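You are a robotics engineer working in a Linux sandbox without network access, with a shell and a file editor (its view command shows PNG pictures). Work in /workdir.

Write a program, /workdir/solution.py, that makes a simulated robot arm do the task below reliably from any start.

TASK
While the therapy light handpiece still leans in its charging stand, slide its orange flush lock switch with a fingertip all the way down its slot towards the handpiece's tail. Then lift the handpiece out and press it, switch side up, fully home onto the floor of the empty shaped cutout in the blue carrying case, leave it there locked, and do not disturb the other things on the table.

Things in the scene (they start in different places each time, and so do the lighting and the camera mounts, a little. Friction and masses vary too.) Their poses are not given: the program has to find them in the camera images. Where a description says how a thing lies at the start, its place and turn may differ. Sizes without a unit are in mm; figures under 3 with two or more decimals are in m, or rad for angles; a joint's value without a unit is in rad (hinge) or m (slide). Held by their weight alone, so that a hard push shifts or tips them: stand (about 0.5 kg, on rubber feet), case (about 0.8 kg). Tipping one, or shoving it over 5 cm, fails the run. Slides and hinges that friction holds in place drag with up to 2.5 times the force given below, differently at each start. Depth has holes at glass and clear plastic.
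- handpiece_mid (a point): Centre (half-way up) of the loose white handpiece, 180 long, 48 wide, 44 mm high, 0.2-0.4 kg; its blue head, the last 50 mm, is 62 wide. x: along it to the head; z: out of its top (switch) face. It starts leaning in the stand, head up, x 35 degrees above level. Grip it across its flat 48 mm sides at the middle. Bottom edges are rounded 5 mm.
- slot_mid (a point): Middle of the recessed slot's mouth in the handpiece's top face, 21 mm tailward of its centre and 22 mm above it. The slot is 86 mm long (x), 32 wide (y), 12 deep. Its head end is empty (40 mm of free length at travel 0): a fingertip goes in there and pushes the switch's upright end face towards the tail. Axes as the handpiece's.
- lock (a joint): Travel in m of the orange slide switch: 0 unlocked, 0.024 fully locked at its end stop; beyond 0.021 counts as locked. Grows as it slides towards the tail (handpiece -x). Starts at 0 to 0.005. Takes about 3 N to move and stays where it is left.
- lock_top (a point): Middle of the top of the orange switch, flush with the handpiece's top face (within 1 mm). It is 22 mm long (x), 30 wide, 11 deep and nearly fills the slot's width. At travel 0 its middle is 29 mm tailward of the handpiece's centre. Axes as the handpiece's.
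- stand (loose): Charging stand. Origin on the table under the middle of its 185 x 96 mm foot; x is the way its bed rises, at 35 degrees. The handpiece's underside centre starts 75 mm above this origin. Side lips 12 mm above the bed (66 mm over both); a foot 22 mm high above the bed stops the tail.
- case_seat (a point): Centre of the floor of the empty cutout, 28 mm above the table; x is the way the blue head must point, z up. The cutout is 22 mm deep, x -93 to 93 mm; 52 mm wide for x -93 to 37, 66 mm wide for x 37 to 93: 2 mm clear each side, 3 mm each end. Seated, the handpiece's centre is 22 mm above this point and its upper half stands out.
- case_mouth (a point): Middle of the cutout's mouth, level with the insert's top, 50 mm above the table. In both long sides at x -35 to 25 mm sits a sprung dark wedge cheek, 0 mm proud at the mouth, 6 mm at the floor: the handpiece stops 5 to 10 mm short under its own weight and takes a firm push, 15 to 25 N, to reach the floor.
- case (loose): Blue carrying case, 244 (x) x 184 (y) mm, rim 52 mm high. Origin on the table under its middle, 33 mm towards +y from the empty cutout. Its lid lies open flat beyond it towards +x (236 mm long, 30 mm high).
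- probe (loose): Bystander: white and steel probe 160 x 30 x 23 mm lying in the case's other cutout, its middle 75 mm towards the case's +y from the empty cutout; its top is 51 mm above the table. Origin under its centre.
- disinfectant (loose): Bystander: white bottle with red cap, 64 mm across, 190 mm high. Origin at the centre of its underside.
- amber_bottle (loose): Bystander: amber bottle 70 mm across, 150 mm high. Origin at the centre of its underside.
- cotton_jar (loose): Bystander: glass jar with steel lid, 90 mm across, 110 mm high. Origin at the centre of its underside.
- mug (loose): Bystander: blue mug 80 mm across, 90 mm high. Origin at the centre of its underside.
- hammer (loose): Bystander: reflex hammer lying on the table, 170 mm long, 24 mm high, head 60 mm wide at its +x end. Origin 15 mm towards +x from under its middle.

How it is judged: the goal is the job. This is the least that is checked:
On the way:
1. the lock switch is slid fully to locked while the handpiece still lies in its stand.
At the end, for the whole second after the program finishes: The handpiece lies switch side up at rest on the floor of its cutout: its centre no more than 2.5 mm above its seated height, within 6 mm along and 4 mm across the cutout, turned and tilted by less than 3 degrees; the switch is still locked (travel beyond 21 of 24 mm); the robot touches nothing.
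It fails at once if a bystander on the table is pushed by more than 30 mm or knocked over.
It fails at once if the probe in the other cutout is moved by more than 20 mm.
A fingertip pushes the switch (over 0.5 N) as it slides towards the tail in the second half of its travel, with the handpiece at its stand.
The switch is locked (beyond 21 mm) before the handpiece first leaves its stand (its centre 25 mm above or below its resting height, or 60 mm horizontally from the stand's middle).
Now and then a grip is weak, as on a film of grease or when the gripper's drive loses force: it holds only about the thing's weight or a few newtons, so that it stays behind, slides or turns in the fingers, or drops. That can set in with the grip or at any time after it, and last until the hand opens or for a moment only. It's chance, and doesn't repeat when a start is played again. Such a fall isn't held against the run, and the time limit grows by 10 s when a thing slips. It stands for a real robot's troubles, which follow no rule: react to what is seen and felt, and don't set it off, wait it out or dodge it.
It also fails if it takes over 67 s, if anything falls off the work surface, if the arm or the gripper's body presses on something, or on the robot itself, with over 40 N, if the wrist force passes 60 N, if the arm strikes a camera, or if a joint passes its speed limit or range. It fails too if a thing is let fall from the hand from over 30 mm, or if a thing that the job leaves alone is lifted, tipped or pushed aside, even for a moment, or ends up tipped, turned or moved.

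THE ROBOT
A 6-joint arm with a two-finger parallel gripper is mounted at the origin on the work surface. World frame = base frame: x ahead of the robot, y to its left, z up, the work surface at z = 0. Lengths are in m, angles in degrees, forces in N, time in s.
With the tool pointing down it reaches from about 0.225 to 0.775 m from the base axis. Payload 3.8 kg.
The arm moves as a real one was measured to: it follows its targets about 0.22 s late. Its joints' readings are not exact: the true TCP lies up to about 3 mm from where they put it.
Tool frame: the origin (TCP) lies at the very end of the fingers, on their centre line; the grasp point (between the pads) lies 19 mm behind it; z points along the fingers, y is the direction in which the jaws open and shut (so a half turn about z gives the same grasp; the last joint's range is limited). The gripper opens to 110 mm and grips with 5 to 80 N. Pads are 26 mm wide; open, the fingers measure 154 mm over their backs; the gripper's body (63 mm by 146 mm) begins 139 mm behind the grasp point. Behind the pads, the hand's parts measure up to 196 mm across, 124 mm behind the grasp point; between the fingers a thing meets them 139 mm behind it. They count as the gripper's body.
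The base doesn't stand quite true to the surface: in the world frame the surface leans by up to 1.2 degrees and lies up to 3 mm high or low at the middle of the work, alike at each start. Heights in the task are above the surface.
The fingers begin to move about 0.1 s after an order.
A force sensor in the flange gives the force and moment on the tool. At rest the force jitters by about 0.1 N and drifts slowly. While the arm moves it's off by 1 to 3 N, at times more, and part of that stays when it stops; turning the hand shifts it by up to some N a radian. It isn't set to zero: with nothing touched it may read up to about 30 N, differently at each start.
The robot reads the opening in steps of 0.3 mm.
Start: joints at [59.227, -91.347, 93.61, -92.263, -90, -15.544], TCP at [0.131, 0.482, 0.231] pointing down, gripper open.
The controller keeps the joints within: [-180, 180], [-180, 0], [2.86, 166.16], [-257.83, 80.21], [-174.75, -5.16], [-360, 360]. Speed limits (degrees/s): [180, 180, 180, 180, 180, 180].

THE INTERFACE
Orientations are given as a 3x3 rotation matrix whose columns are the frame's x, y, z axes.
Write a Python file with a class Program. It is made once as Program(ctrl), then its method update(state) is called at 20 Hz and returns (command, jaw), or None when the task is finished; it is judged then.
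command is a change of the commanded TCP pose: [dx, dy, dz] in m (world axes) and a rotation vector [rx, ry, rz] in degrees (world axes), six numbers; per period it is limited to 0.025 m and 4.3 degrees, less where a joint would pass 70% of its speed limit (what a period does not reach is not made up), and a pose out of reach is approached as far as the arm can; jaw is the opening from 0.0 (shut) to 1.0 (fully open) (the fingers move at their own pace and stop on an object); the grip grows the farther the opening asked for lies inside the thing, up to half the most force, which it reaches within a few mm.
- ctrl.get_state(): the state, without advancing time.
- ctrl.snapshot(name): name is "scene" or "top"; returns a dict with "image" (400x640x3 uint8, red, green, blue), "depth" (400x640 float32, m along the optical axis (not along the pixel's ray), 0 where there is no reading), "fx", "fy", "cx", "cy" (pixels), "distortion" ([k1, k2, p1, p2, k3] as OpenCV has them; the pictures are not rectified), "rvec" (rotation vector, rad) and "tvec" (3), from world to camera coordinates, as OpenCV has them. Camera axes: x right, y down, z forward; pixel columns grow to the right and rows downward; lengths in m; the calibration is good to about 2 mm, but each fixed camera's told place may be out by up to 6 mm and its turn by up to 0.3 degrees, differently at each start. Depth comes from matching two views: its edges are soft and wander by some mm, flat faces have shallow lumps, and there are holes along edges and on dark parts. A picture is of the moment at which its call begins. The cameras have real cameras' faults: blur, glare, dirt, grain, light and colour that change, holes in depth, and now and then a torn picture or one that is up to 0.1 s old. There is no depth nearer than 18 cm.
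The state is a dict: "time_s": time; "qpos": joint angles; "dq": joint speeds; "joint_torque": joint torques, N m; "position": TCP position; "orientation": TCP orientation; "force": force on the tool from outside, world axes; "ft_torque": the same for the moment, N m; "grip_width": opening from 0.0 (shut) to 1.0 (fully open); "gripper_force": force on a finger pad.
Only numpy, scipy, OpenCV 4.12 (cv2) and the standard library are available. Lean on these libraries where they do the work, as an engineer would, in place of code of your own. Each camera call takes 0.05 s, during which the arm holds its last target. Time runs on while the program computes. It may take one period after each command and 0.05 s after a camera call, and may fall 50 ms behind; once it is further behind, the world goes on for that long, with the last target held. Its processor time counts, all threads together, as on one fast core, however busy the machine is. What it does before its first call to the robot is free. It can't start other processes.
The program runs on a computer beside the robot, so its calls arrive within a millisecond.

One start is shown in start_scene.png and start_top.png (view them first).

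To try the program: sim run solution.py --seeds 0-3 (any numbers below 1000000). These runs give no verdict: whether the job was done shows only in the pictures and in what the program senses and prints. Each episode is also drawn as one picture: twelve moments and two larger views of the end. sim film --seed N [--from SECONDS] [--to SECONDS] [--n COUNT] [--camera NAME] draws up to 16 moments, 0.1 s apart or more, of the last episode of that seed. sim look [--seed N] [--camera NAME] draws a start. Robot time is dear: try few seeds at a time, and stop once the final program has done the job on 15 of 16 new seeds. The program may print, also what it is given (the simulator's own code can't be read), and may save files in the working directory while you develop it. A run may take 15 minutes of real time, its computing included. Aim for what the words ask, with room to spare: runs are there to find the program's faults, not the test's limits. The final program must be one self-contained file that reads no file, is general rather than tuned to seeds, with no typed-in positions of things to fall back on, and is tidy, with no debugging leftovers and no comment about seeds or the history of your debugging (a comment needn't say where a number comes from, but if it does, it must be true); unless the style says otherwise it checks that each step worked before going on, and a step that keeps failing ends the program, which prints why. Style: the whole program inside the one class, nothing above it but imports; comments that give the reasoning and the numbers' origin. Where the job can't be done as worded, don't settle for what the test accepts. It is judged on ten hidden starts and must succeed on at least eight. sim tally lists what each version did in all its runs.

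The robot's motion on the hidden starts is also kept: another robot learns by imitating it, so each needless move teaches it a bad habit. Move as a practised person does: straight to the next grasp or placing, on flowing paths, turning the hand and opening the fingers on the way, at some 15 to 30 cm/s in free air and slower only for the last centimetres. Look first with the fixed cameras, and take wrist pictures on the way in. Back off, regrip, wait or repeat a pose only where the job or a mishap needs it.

View /workdir/start_scene.png

View /workdir/start_top.png

```bash
cd /workdir; ls -la; sim --help; sim run --help; sim film --help; sim look --help; nproc; python3 -c "import cv2,scipy,numpy;print(cv2.__version__,scipy.__version__,numpy.__version__)"; python3 -c "import matplotlib"
```

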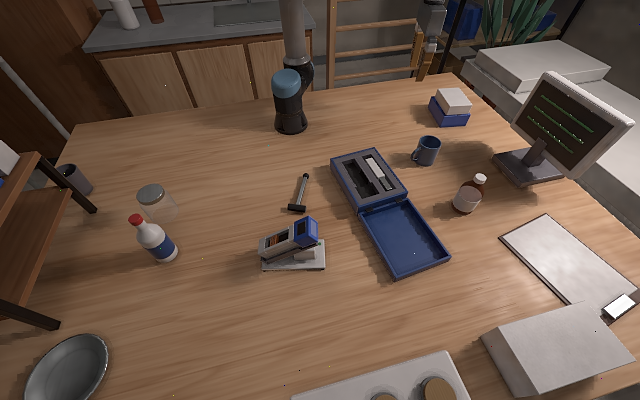

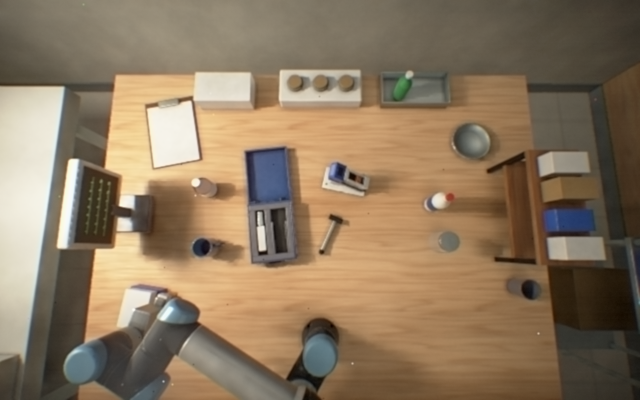

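```text
total 556
drwxr-xr-x  3 agent agent   4096 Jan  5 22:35 .
drwxr-xr-x 23 root  root    4096 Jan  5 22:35 ..
drwxr-xr-x  2 agent agent   4096 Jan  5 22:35 pics
-rw-r--r--  1 agent agent 298618 Jan  1  1970 start_scene.png
-rw-r--r--  1 agent agent 254011 Jan  1  1970 start_top.png
usage: sim [-h] {run,look,film,tally} ...

positional arguments:
  {run,look,film,tally}

options:
  -h, --help            show this help message and exit
usage: sim run [-h] [--seeds SEEDS] [--film] program

positional arguments:
  program

options:
  -h, --help     show this help message and exit
  --seeds SEEDS
  --film
usage: sim film [-h] [--seed SEED] [--from START] [--to STOP] [--n N]
                [--camera CAMERA]

options:
  -h, --help       show this help message and exit
  --seed SEED
  --from START
  --to STOP
  --n N
  --camera CAMERA
usage: sim look [-h] [--seed SEED] [--camera CAMERA]

options:
  -h, --help       show this help message and exit
  --seed SEED
  --camera CAMERA
4
4.12.0 1.16.1 2.3.5
Traceback (most recent call last):
  File "<string>", line 1, in <module>
    import matplotlib
ModuleNotFoundError: No module named 'matplotlib'
```

```bash
cd /workdir; mkdir -p dev data; cat > dev/cap.py <<'E'
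import numpy as np, pickle, time, os
class Program:
    def __init__(s, ctrl):
        s.c=ctrl
    def update(s, st):
        d={'st':st,'scene':[],'top':[]}
        for i in range(4):
            for n in ('scene','top'):
                d[n].append(s.c.snapshot(n))
        k=int(abs(d['top'][0]['tvec'][0])*1e7)%100000
        pickle.dump(d,open('/workdir/data/cap_%d.pkl'%k,'wb'))
        print(k,st, s.c.get_state()['time_s'])
        for n in ('scene','top'): print({a:b for a,b in d[n][0].items() if a not in('image','depth')})
        return None
E
time sim run dev/cap.py --seeds 0-5; ls data pics; sim tally
```

```text
seed 0: ran (1.7 s)
  peaks (forces smoothed over 0.04 s; joint_speed as a share of its limit): {'wrist_N': 0.03, 'joint_speed': 0.0}
  printed:
    48429 {'time_s': 0.0, 'qpos': array([ 59.22687647, -91.34643209,  93.60984457, -92.26362293,
           -90.00021046, -15.54480335]), 'dq': array([ 0.0500291 , -0.01577732, -0.03603763, -0.04768934, -0.05266664,
            0.00100864]), 'joint_torque': array([ 5.93923608e-01, -2.42307347e+01, -2.44909064e+01, -2.80355228e+00,
            3.23985721e-02,  1.44444028e-02]), 'position': array([0.13132981, 0.48244346, 0.23110148]), 'orientation': array([[-2.62666135e-01, -9.64886782e-01,  5.03537604e-06],
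           [-9.64886782e-01,  2.62666135e-01,  1.27665956e-06],
           [-2.55445470e-06, -4.52323254e-06, -1.00000000e+00]]), 'force': array([  4.78064018,   9.09968052, -15.2363055 ]), 'ft_torque': array([ 0.38731207, -0.04062311,  0.09827355]), 'gripper_force': 0.0, 'grip_width': 1.00110407239819} 0.4
    {'fx': 275.22222222222223, 'fy': 275.22222222222223, 'cx': 319.5, 'cy': 199.5, 'distortion': array([-0.0033,  0.0014,  0.    ,  0.    ,  0.    ]), 'rvec': array([ 2.03812952,  1.58913149, -0.50139012]), 'tvec': array([-0.13362345, -0.34851182,  1.23549923])}
    {'fx': 291.4111111111111, 'fy': 291.23333333333335, 'cx': 320.6222222222222, 'cy': 203.5888888888889, 'distortion': array([0., 0., 0., 0., 0.]), 'rvec': array([ 2.12959241, -2.14633672,  0.15847057]), 'tvec': array([-0.004843  ,  0.52875888,  1.14785383])}
seed 1: ran (1.7 s)
  peaks (forces smoothed over 0.04 s; joint_speed as a share of its limit): {'wrist_N': 0.03, 'joint_speed': 0.0}
  printed:
    68263 {'time_s': 0.0, 'qpos': array([ 59.22687647, -91.34643209,  93.60984457, -92.26362293,
           -90.00021046, -15.5441158 ]), 'dq': array([ 0.00916453,  0.01302935, -0.02732192, -0.02555456,  0.0610467 ,
            0.05257034]), 'joint_torque': array([  0.60176329, -24.2781412 , -24.47301357,  -2.79818344,
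             0.07234785,   0.03364948]), 'position': array([0.13132981, 0.48244346, 0.23110148]), 'orientation': array([[-2.62677714e-01, -9.64883630e-01,  5.03537604e-06],
           [-9.64883630e-01,  2.62677714e-01,  1.27665956e-06],
           [-2.55450898e-06, -4.52320189e-06, -1.00000000e+00]]), 'force': array([ 1.33058478, -8.73823993, -3.93059394]), 'ft_torque': array([ 0.02045635, -0.0354085 ,  0.10017288]), 'gripper_force': 0.0, 'grip_width': 1.00110407239819} 0.4
    {'fx': 275.22222222222223, 'fy': 275.22222222222223, 'cx': 319.5, 'cy': 199.5, 'distortion': array([-0.0033,  0.0014,  0.    ,  0.    ,  0.    ]), 'rvec': array([ 2.04620911,  1.51481408, -0.50078148]), 'tvec': array([-0.16844029, -0.33345399,  1.21661047])}
    {'fx': 291.4111111111111, 'fy': 291.23333333333335, 'cx': 320.6222222222222, 'cy': 203.5888888888889, 'distortion': array([0., 0., 0., 0., 0.]), 'rvec': array([ 2.10862351, -2.15314975,  0.16250456]), 'tvec': array([0.01682638, 0.52452146, 1.16641856])}
seed 2: ran (1.7 s)
  peaks (forces smoothed over 0.04 s; joint_speed as a share of its limit): {'wrist_N': 0.03, 'joint_speed': 0.0}
  printed:
    61911 {'time_s': 0.0, 'qpos': array([ 59.22687647, -91.34643209,  93.60984457, -92.26362293,
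           -90.00021046, -15.5441158 ]), 'dq': array([ 0.00179536, -0.02386567,  0.06071866, -0.00177406,  0.03241317,
           -0.04244314]), 'joint_torque': array([  0.59405348, -24.31000839, -24.49231925,  -2.80427298,
             0.03567894,  -0.02605789]), 'position': array([0.13132981, 0.48244346, 0.23110148]), 'orientation': array([[-2.62677714e-01, -9.64883630e-01,  5.03537604e-06],
           [-9.64883630e-01,  2.62677714e-01,  1.27665956e-06],
           [-2.55450898e-06, -4.52320189e-06, -1.00000000e+00]]), 'force': array([ -0.35822921,  -3.2778114 , -13.09221781]), 'ft_torque': array([-0.04598835, -0.18808695,  0.04973907]), 'gripper_force': 0.0, 'grip_width': 1.00110407239819} 0.4
    {'fx': 275.22222222222223, 'fy': 275.22222222222223, 'cx': 319.5, 'cy': 199.5, 'distortion': array([-0.0033,  0.0014,  0.    ,  0.    ,  0.    ]), 'rvec': array([ 2.03323588,  1.60113398, -0.53017781]), 'tvec': array([-0.11493589, -0.36381234,  1.23968622])}
    {'fx': 291.4111111111111, 'fy': 291.23333333333335, 'cx': 320.6222222222222, 'cy': 203.5888888888889, 'distortion': array([0., 0., 0., 0., 0.]), 'rvec': array([ 2.1630008 , -2.12969849,  0.18924923]), 'tvec': array([-0.01619111,  0.53132685,  1.17263782])}
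seed 3: ran (1.7 s)
  peaks (forces smoothed over 0.04 s; joint_speed as a share of its limit): {'wrist_N': 0.03, 'joint_speed': 0.0}
  printed:
    61342 {'time_s': 0.0, 'qpos': array([ 59.22687647, -91.34643209,  93.60984457, -92.26362293,
           -90.00021046, -15.5441158 ]), 'dq': array([-0.00793645,  0.03213788,  0.02960721,  0.00998911, -0.01506734,
           -0.0285659 ]), 'joint_torque': array([ 5.63795494e-01, -2.43635484e+01, -2.45004638e+01, -2.76371404e+00,
            5.27386659e-02, -5.20080491e-03]), 'position': array([0.13132981, 0.48244346, 0.23110148]), 'orientation': array([[-2.62677714e-01, -9.64883630e-01,  5.03537604e-06],
           [-9.64883630e-01,  2.62677714e-01,  1.27665956e-06],
           [-2.55450898e-06, -4.52320189e-06, -1.00000000e+00]]), 'force': array([4.31432927, 0.03301277, 0.50126858]), 'ft_torque': array([-0.01076449, -0.05198683,  0.03712714]), 'gripper_force': 0.0, 'grip_width': 1.00110407239819} 0.4
    {'fx': 275.22222222222223, 'fy': 275.22222222222223, 'cx': 319.5, 'cy': 199.5, 'distortion': array([-0.0033,  0.0014,  0.    ,  0.    ,  0.    ]), 'rvec': array([ 2.04045946,  1.58024307, -0.51561051]), 'tvec': array([-0.12549853, -0.36224672,  1.2408869 ])}
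    {'fx': 291.4111111111111, 'fy': 291.23333333333335, 'cx': 320.6222222222222, 'cy': 203.5888888888889, 'distortion': array([0., 0., 0., 0., 0.]), 'rvec': array([ 2.17060386, -2.12233434,  0.11953814]), 'tvec': array([0.00613427, 0.5088932 , 1.18745123])}
seed 4: ran (1.7 s)
  peaks (forces smoothed over 0.04 s; joint_speed as a share of its limit): {'wrist_N': 0.03, 'joint_speed': 0.0}
  printed:
    53591 {'time_s': 0.0, 'qpos': array([ 59.22687647, -91.34643209,  93.60984457, -92.26362293,
           -90.00021046, -15.5441158 ]), 'dq': array([ 0.01402038,  0.01660565,  0.00633182, -0.04947262, -0.03066799,
            0.01506536]), 'joint_torque': array([ 5.87748711e-01, -2.43380584e+01, -2.45006257e+01, -2.78993649e+00,
            3.34779312e-03, -1.97995714e-02]), 'position': array([0.13132981, 0.48244346, 0.23110148]), 'orientation': array([[-2.62677714e-01, -9.64883630e-01,  5.03537604e-06],
           [-9.64883630e-01,  2.62677714e-01,  1.27665956e-06],
           [-2.55450898e-06, -4.52320189e-06, -1.00000000e+00]]), 'force': array([-10.79450619,  -0.94864257,  -3.2388431 ]), 'ft_torque': array([-0.06268845,  0.31244632,  0.13281455]), 'gripper_force': 0.0, 'grip_width': 1.00110407239819} 0.4
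    {'fx': 275.22222222222223, 'fy': 275.22222222222223, 'cx': 319.5, 'cy': 199.5, 'distortion': array([-0.0033,  0.0014,  0.    ,  0.    ,  0.    ]), 'rvec': array([ 2.01796164,  1.56341892, -0.53889121]), 'tvec': array([-0.14706448, -0.31704803,  1.24605349])}
    {'fx': 291.4111111111111, 'fy': 291.23333333333335, 'cx': 320.6222222222222, 'cy': 203.5888888888889, 'distortion': array([0., 0., 0., 0., 0.]), 'rvec': array([ 2.13493588, -2.11289126,  0.15141441]), 'tvec': array([0.00535919, 0.5290151 , 1.16840706])}
seed 5: ran (1.7 s)
  peaks (forces smoothed over 0.04 s; joint_speed as a share of its limit): {'wrist_N': 0.03, 'joint_speed': 0.0}
  printed:
    23013 {'time_s': 0.0, 'qpos': array([ 59.22687647, -91.34643209,  93.60984457, -92.26362293,
           -90.00021046, -15.54480335]), 'dq': array([ 3.65363326e-02,  6.49783235e-02, -5.66952712e-03, -7.58381598e-02,
            1.48192464e-02,  7.95099866e-05]), 'joint_torque': array([ 5.91324661e-01, -2.44043174e+01, -2.45368360e+01, -2.77327374e+00,
           -6.35520720e-03,  1.68145843e-02]), 'position': array([0.13132981, 0.48244346, 0.23110148]), 'orientation': array([[-2.62666135e-01, -9.64886782e-01,  5.03537604e-06],
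           [-9.64886782e-01,  2.62666135e-01,  1.27665956e-06],
           [-2.55445470e-06, -4.52323254e-06, -1.00000000e+00]]), 'force': array([  2.04540129, -10.68961659,  -2.10349064]), 'ft_torque': array([-0.6976763 , -0.04963992, -0.43626816]), 'gripper_force': 0.0, 'grip_width': 1.00110407239819} 0.4
    {'fx': 275.22222222222223, 'fy': 275.22222222222223, 'cx': 319.5, 'cy': 199.5, 'distortion': array([-0.0033,  0.0014,  0.    ,  0.    ,  0.    ]), 'rvec': array([ 2.03335934,  1.57928286, -0.49529679]), 'tvec': array([-0.13565037, -0.35638875,  1.23088506])}
    {'fx': 291.4111111111111, 'fy': 291.23333333333335, 'cx': 320.6222222222222, 'cy': 203.5888888888889, 'distortion': array([0., 0., 0., 0., 0.]), 'rvec': array([ 2.13047196, -2.16436254,  0.17107605]), 'tvec': array([0.00230133, 0.5176453 , 1.16336737])}
6 run
data:
cap_23013.pkl
cap_48429.pkl
cap_53591.pkl
cap_61342.pkl
cap_61911.pkl
cap_68263.pkl

pics:
version 1, dev/cap.py: 6 runs, on seeds 0-5; peak wrist force 0 N, highest fall 0 mm, largest shift of a thing to be left alone 0 mm
The program as it stands hasn't run.

real	0m10.580s
user	0m0.021s
sys	0m0.008s
```

```bash
cd /workdir; i=0; for k in 48429 68263 61911 61342 53591 23013; do [ -f data/cap_$k.pkl ] && mv data/cap_$k.pkl data/s$i.pkl; i=$((i+1)); done
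cat > dev/v.py <<'E'
import numpy as np,cv2,pickle
def load(i): return pickle.load(open(f'/workdir/data/s{i}.pkl','rb'))
if __name__=='__main__':
    rows=[np.hstack([load(i)[n][0]['image'] for i in r]) for r in ((0,1,2),(3,4,5)) for n in ('scene','top')]
    cv2.imwrite('/workdir/dev/a.png',np.vstack(rows)[...,::-1])
    d=load(0); out=[]
    for n,(x,y) in (('scene',(240,135)),('top',(200,130))):
        s=d[n][0]; R=cv2.Rodrigues(s['rvec'])[0]; C=-R.T@s['tvec']; print(n,C)
        v,u=np.mgrid[:400,:640]; P=np.dstack([(u-s['cx'])/s['fx'],(v-s['cy'])/s['fy'],np.ones(u.shape)])*s['depth'][...,None]@R+C
        z=cv2.applyColorMap(np.clip((P[...,2]+.01)/.17*255,0,255).astype('u1'),cv2.COLORMAP_TURBO); z[s['depth']==0]=0
        out.append(np.hstack([cv2.resize(a[y:y+150,x:x+220],None,fx=4.5,fy=4.5,interpolation=0) for a in (s['image'][...,::-1],z)]))
        D=np.array([q['depth'] for q in d[n]]); ok=(D>0).all(0); print('temporal',np.median(D.std(0,ddof=1)[ok]), P[270:300,360:420,2].std() if n=='top' else P[290:340,200:300,2].std())
    cv2.imwrite('/workdir/dev/b.png',np.vstack(out))
E
python3 dev/v.py
```

View /workdir/dev/a.png

View /workdir/dev/b.png

```text
scene [ 1.01073575 -0.13709515  0.79081743]
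temporal 0.0024921133 0.05303473530332834
top [ 0.34569927 -0.01606901  1.21548822]
temporal 0.0039181467 0.05760951331778945
```

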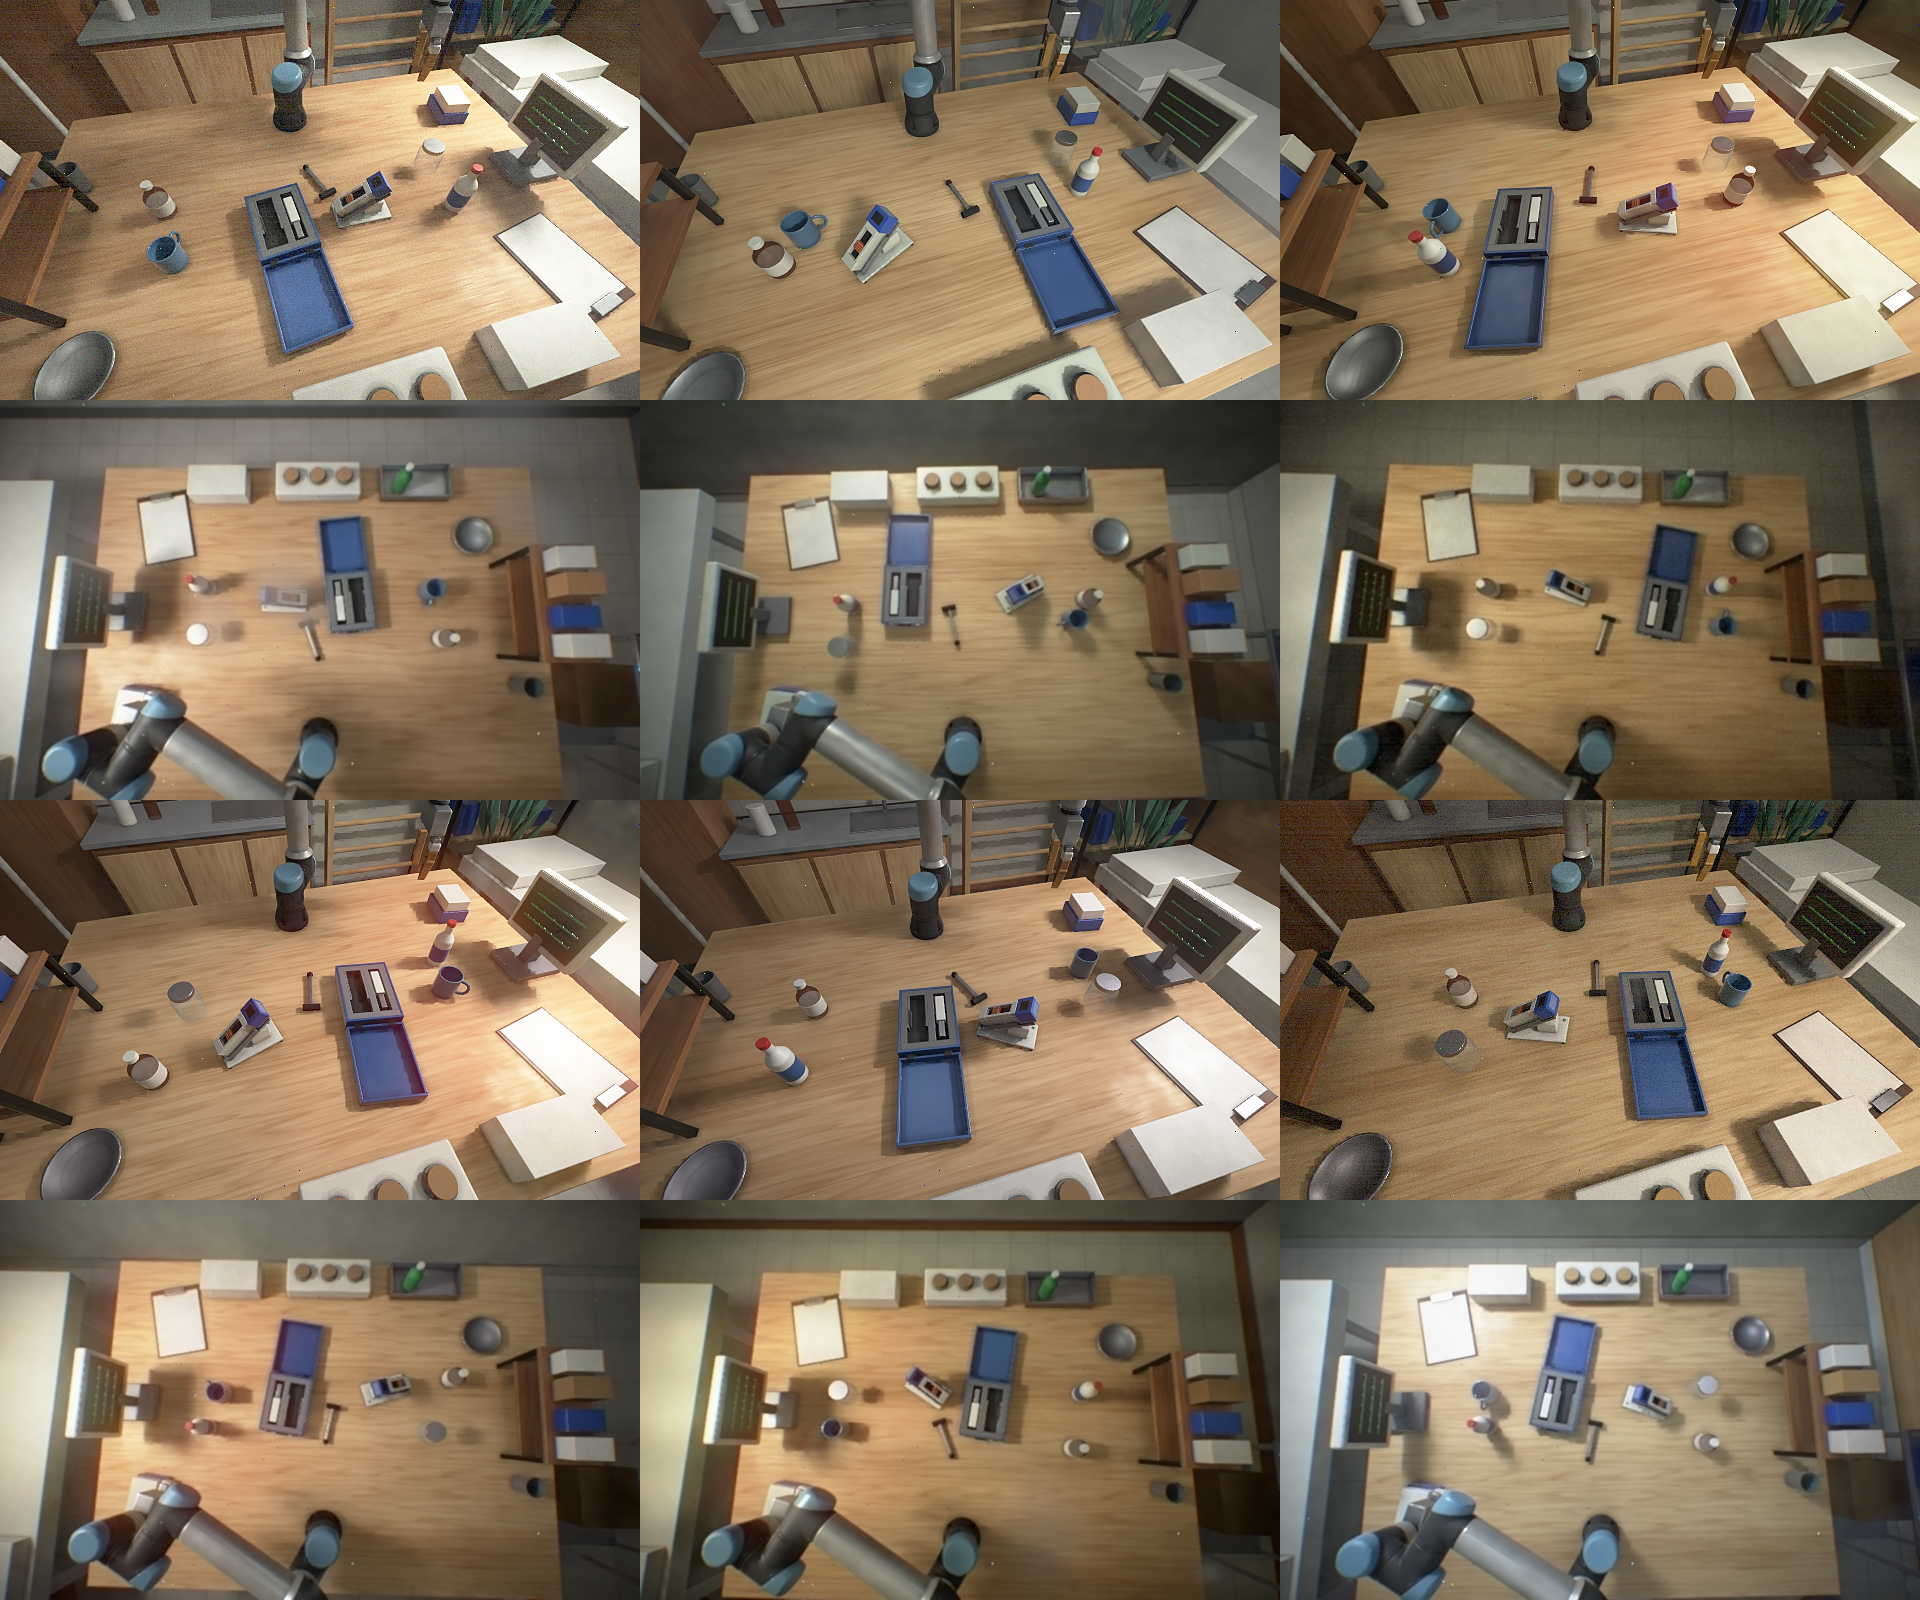

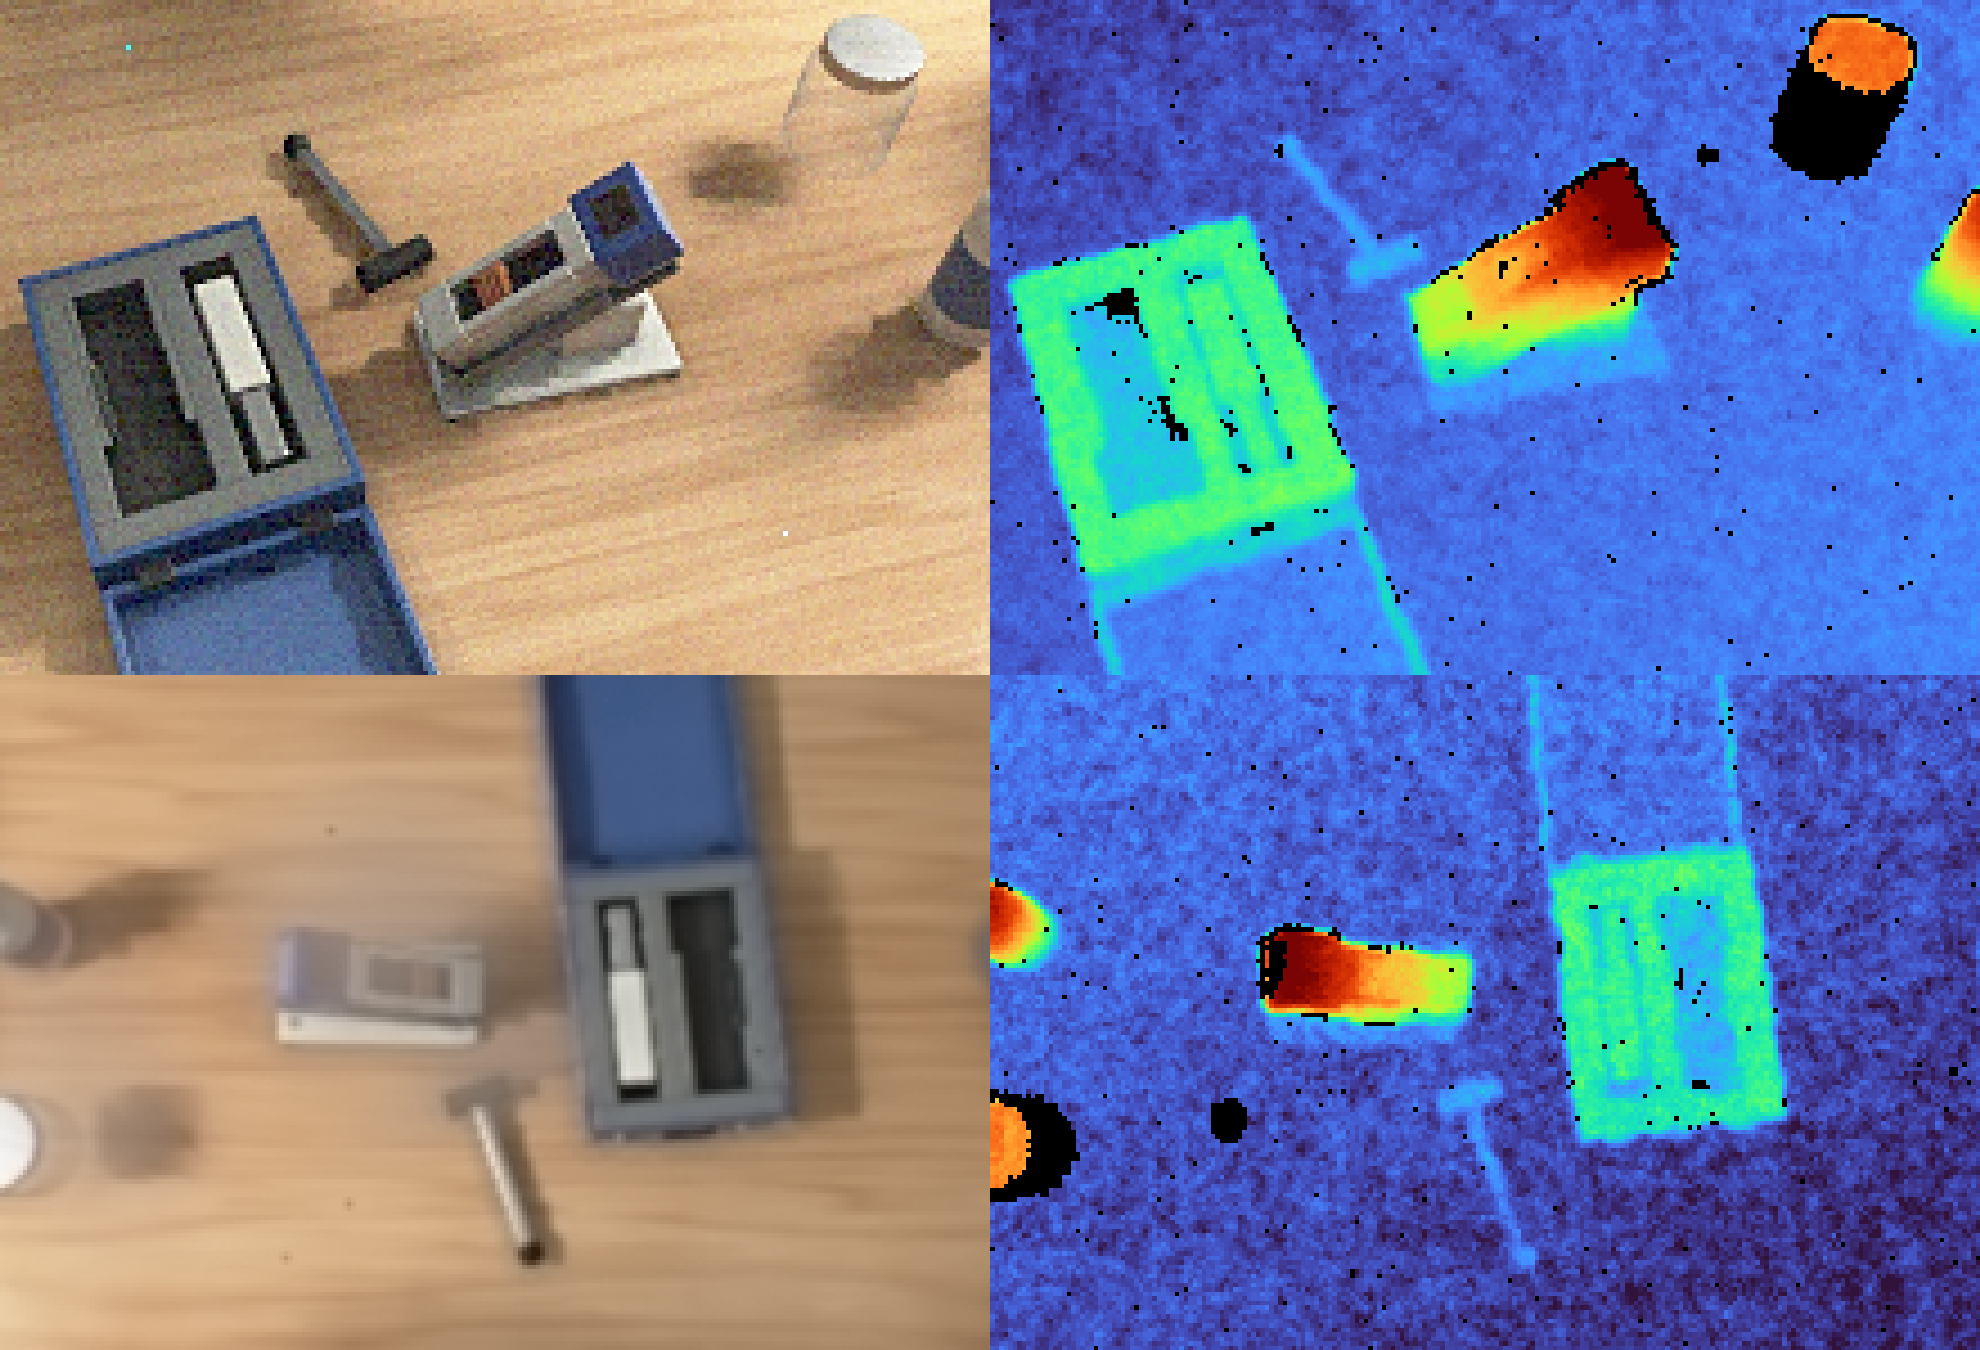

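```bash
cd /workdir; cat > dev/hand.py <<'E'
import numpy as np, pickle
from scipy.spatial.transform import Rotation as Ro
class Program:
    def __init__(s, ctrl):
        s.c=ctrl; st=ctrl.get_state(); s.p=st['position'].copy(); s.R=st['orientation'].copy(); s.jaw=1.; s.g=s.run(); s.log=[]; s.shots=[]
    def move(s,p,R,T):
        p0=s.p.copy(); rv=Ro.from_matrix(R@s.R.T).as_rotvec(); n=int(T*20); a0=0
        for i in range(1,n+1):
            u=i/n; a=u**3*(10-15*u+6*u*u)
            s.p=p0+(np.array(p)-p0)*a
            yield np.r_[(np.array(p)-p0)*(a-a0),np.degrees(rv)*(a-a0)],s.jaw; a0=a
        s.R=R
    def wait(s,T):
        for i in range(int(T*20)): yield np.zeros(6),s.jaw
    def shot(s):
        s.shots.append((s.st,[s.c.snapshot('scene') for i in range(2)],s.c.snapshot('top')))
    def run(s):
        D=lambda a:Ro.from_euler('z',a,degrees=True).as_matrix()@np.diag([1,-1,-1.])
        yield from s.move([.45,.3,.4],D(-150),1.5)
        R=Ro.from_euler('y',-45,degrees=True).as_matrix()@D(-180)
        yield from s.move([.80,-.11,.56],R,2.2); yield from s.wait(.7); s.shot()
        s.jaw=0; yield from s.wait(1.5); s.shot()
        R=Ro.from_euler('y',-45,degrees=True).as_matrix()@D(-90)
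        yield from s.move([.80,-.11,.56],R,2.2); yield from s.wait(.7); s.shot()
        pickle.dump((s.log,s.shots),open('/workdir/data/hand.pkl','wb'))
    def update(s, st):
        s.st=st; s.log.append((st,s.p.copy(),s.jaw))
        return next(s.g,None)
E
sim run dev/hand.py --seeds 1; sim look --camera foo; ls pics
cat > dev/v2.py <<'E'
import numpy as np,cv2,pickle
np.set_printoptions(precision=3,suppress=True,linewidth=200)
log,sh=pickle.load(open('/workdir/data/hand.pkl','rb'))
cv2.imwrite('dev/a.png',np.vstack([cv2.resize(s[1][0]['image'][:300,100:560,::-1],None,fx=2.4,fy=2.4,interpolation=2) for s in sh]))
for st,p,j in log[::3]: print(round(st['time_s'],2),p,(st['position']-p)*1000,st['force'],st['ft_torque'],j,round(st['grip_width'],3),round(st['gripper_force'],1))
E
python3 dev/v2.py
```

View /workdir/dev/a.png

```text
seed 1: ran (10.55 s)
  peaks (forces smoothed over 0.04 s; joint_speed as a share of its limit): {'wrist_N': 1.44, 'joint_speed': 0.41}
seed 1 drawn, picture: /workdir/pics/film_7_1.png
1 run
film_7_1.png
0.0 [0.131 0.482 0.231] [0. 0. 0.] [ 1.331 -8.738 -3.931] [ 0.02  -0.035  0.1  ] 1.0 1.001 0.0
0.15 [0.134 0.481 0.233] [-2.632  1.505 -1.406] [ 1.209 -8.557 -3.952] [ 0.026 -0.024  0.097] 1.0 1.001 0.0
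0.3 [0.15  0.472 0.241] [-15.859   9.012  -8.427] [ 0.423 -7.953 -4.228] [0.084 0.06  0.092] 1.0 1.001 0.0
0.45 [0.183 0.453 0.259] [-37.29   21.445 -19.843] [-0.465 -7.894 -4.283] [0.1   0.133 0.089] 1.0 1.001 0.0
0.6 [0.232 0.425 0.285] [-59.132  34.76  -31.606] [-0.445 -7.857 -4.766] [0.117 0.138 0.104] 1.0 1.001 0.0
0.75 [0.291 0.391 0.316] [-74.407  44.944 -39.989] [-0.457 -7.941 -6.511] [0.091 0.081 0.107] 1.0 1.001 0.0
0.9 [0.349 0.358 0.346] [-79.097  49.013 -42.664] [-1.217 -8.858 -4.216] [ 0.022 -0.013  0.114] 1.0 1.001 0.0
1.05 [0.398 0.33  0.372] [-71.994  45.483 -38.722] [ -2.522 -10.085  -2.867] [-0.03  -0.11   0.121] 1.0 1.001 0.0
1.2 [0.432 0.311 0.39 ] [-54.751  35.028 -29.283] [ -1.886 -10.154  -4.133] [-0.103 -0.192  0.127] 1.0 1.001 0.0
1.35 [0.447 0.302 0.399] [-32.291  20.859 -17.245] [ -2.335 -10.504  -3.194] [-0.143 -0.224  0.143] 1.0 1.001 0.0
1.5 [0.45 0.3  0.4 ] [-12.715   8.368  -6.922] [ -2.777 -10.512  -3.882] [-0.142 -0.209  0.142] 1.0 1.001 0.0
1.65 [0.451 0.299 0.4  ] [-4.772  3.655 -2.564] [-3.731 -9.367 -3.926] [-0.068 -0.105  0.138] 1.0 1.001 0.0
1.8 [0.457 0.292 0.403] [-7.337  8.032 -3.543] [-4.398 -9.239 -3.779] [-0.009 -0.028  0.138] 1.0 1.001 0.0
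1.95 [0.472 0.275 0.41 ] [-16.245  18.893  -7.558] [-3.619 -8.611 -4.553] [0.046 0.035 0.125] 1.0 1.001 0.0
2.1 [0.495 0.247 0.421] [-28.003  33.103 -13.032] [-4.528 -8.663 -4.309] [0.037 0.126 0.139] 1.0 1.001 0.0
2.25 [0.527 0.209 0.435] [-39.97   47.883 -18.755] [-3.813 -8.385 -5.037] [0.017 0.25  0.148] 1.0 1.001 0.0
2.4 [0.567 0.163 0.453] [-50.133  60.953 -23.723] [-5.321 -9.752 -3.526] [-0.061  0.401  0.163] 1.0 1.001 0.0
2.55 [0.61  0.112 0.473] [-57.163  70.467 -27.449] [-6.164 -8.762 -5.679] [-0.138  0.614  0.16 ] 1.0 1.001 0.0
2.7 [0.655 0.06  0.494] [-60.188  75.11  -29.216] [ -6.823 -10.284  -4.433] [-0.22   0.838  0.147] 1.0 1.001 0.0
2.85 [0.697 0.011 0.513] [-58.896  74.143 -28.813] [-6.773 -9.637 -5.673] [-0.28   1.071  0.129] 1.0 1.001 0.0
3.0 [ 0.734 -0.033  0.53 ] [-53.527  67.575 -26.199] [-9.111 -9.834 -6.566] [-0.323  1.293  0.102] 1.0 1.001 0.0
3.15 [ 0.764 -0.068  0.543] [-44.717  56.26  -21.814] [-8.007 -9.393 -6.336] [-0.329  1.489  0.079] 1.0 1.001 0.0
3.3 [ 0.784 -0.092  0.553] [-33.538  41.826 -16.325] [-8.959 -9.043 -7.982] [-0.313  1.645  0.064] 1.0 1.001 0.0
3.45 [ 0.796 -0.105  0.558] [-21.524  26.482 -10.533] [-8.961 -8.746 -7.344] [-0.291  1.741  0.038] 1.0 1.001 0.0
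3.6 [ 0.8  -0.11  0.56] [-10.719  12.94   -5.409] [-8.951 -9.133 -9.19 ] [-0.261  1.827  0.069] 1.0 1.001 0.0
3.75 [ 0.8  -0.11  0.56] [-3.778  4.353 -2.051] [-8.462 -8.41  -8.697] [-0.235  1.894  0.07 ] 1.0 1.001 0.0
3.9 [ 0.8  -0.11  0.56] [-1.247  1.282 -0.747] [-9.853 -8.218 -8.297] [-0.194  1.943  0.106] 1.0 1.001 0.0
4.05 [ 0.8  -0.11  0.56] [-0.541  0.452 -0.328] [-9.788 -8.055 -8.569] [-0.175  1.957  0.116] 1.0 1.001 0.0
4.2 [ 0.8  -0.11  0.56] [-0.358  0.241 -0.195] [-9.654 -8.198 -8.635] [-0.181  1.956  0.124] 1.0 1.001 0.0
4.35 [ 0.8  -0.11  0.56] [-0.309  0.189 -0.174] [-9.925 -7.868 -8.432] [-0.181  1.946  0.119] 1.0 1.001 0.0
4.65 [ 0.8  -0.11  0.56] [-0.294  0.166 -0.154] [-9.714 -8.334 -8.561] [-0.179  1.962  0.127] 0 1.001 0.0
4.8 [ 0.8  -0.11  0.56] [-0.294  0.166 -0.154] [-9.504 -7.827 -8.644] [-0.186  1.954  0.121] 0 0.587 0.0
4.95 [ 0.8  -0.11  0.56] [-0.294  0.166 -0.146] [-9.606 -8.209 -8.647] [-0.186  1.955  0.132] 0 0.076 0.0
5.1 [ 0.8  -0.11  0.56] [-0.294  0.166 -0.146] [-9.717 -7.854 -9.07 ] [-0.187  1.952  0.129] 0 0.003 0.0
5.25 [ 0.8  -0.11  0.56] [-0.294  0.166 -0.154] [-9.884 -8.207 -8.815] [-0.175  1.965  0.117] 0 0.003 0.0
5.4 [ 0.8  -0.11  0.56] [-0.294  0.166 -0.154] [-9.698 -8.249 -8.671] [-0.178  1.948  0.125] 0 0.003 0.0
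5.55 [ 0.8  -0.11  0.56] [-0.29   0.164 -0.164] [-9.788 -8.08  -8.649] [-0.178  1.955  0.13 ] 0 0.003 0.0
5.7 [ 0.8  -0.11  0.56] [-0.294  0.166 -0.154] [-9.567 -8.099 -8.744] [-0.189  1.952  0.122] 0 0.003 0.0
5.85 [ 0.8  -0.11  0.56] [-0.294  0.166 -0.154] [-9.704 -7.985 -8.666] [-0.179  1.947  0.13 ] 0 0.003 0.0
6.0 [ 0.8  -0.11  0.56] [-0.294  0.166 -0.146] [-10.01   -8.267  -8.623] [-0.171  1.951  0.137] 0 0.003 0.0
6.3 [ 0.8  -0.11  0.56] [-0.294  0.166 -0.154] [-9.606 -8.184 -8.709] [-0.177  1.952  0.129] 0 0.003 0.0
6.45 [ 0.8  -0.11  0.56] [-0.294  0.166 -0.154] [-9.657 -8.156 -8.685] [-0.181  1.954  0.128] 0 0.003 0.0
6.6 [ 0.8  -0.11  0.56] [-0.294  0.166 -0.154] [-9.209 -8.018 -8.716] [-0.183  1.959  0.123] 0 0.003 0.0
6.75 [ 0.8  -0.11  0.56] [-0.29   0.164 -0.156] [-9.087 -8.427 -8.218] [-0.186  1.944  0.13 ] 0 0.003 0.0
6.9 [ 0.8  -0.11  0.56] [-0.294  0.166 -0.154] [-8.94  -8.803 -8.377] [-0.168  1.94   0.109] 0 0.003 0.0
7.05 [ 0.8  -0.11  0.56] [-0.294  0.166 -0.154] [-7.932 -9.276 -8.044] [-0.173  1.948  0.087] 0 0.003 0.0
7.2 [ 0.8  -0.11  0.56] [-0.294  0.166 -0.154] [-8.303 -9.423 -7.063] [-0.154  1.937  0.077] 0 0.003 0.0
7.35 [ 0.8  -0.11  0.56] [-0.294  0.166 -0.146] [ -7.718 -10.269  -5.865] [-0.142  1.923  0.061] 0 0.003 0.0
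7.5 [ 0.8  -0.11  0.56] [-0.29   0.164 -0.164] [-6.025 -9.811 -4.346] [-0.113  1.925  0.042] 0 0.003 0.0
7.65 [ 0.8  -0.11  0.56] [-0.294  0.166 -0.146] [ -5.297 -10.031  -4.027] [-0.103  1.916  0.023] 0 0.003 0.0
7.8 [ 0.8  -0.11  0.56] [-0.289  0.174 -0.164] [-4.853 -9.102 -2.397] [-0.075  1.917  0.015] 0 0.003 0.0
7.95 [ 0.8  -0.11  0.56] [-0.294  0.166 -0.154] [-2.943 -8.371 -2.225] [-0.066  1.898 -0.006] 0 0.003 0.0
8.1 [ 0.8  -0.11  0.56] [-0.294  0.166 -0.146] [-3.514 -7.8   -1.929] [-0.063  1.897 -0.021] 0 0.003 0.0
8.25 [ 0.8  -0.11  0.56] [-0.294  0.166 -0.154] [-3.481 -7.262 -2.122] [-0.037  1.902 -0.028] 0 0.003 0.0
8.4 [ 0.8  -0.11  0.56] [-0.294  0.166 -0.146] [-2.596 -7.14  -1.676] [-0.049  1.893 -0.028] 0 0.003 0.0
8.55 [ 0.8  -0.11  0.56] [-0.294  0.166 -0.154] [-2.837 -6.839 -1.551] [-0.042  1.898 -0.039] 0 0.003 0.0
8.7 [ 0.8  -0.11  0.56] [-0.294  0.166 -0.154] [-3.022 -6.952 -1.705] [-0.048  1.922 -0.041] 0 0.003 0.0
8.85 [ 0.8  -0.11  0.56] [-0.294  0.166 -0.154] [-2.793 -6.844 -1.776] [-0.037  1.903 -0.027] 0 0.003 0.0
9.0 [ 0.8  -0.11  0.56] [-0.294  0.166 -0.154] [-2.84  -7.059 -1.477] [-0.039  1.9   -0.026] 0 0.003 0.0
refused: cameras: scene, top
```

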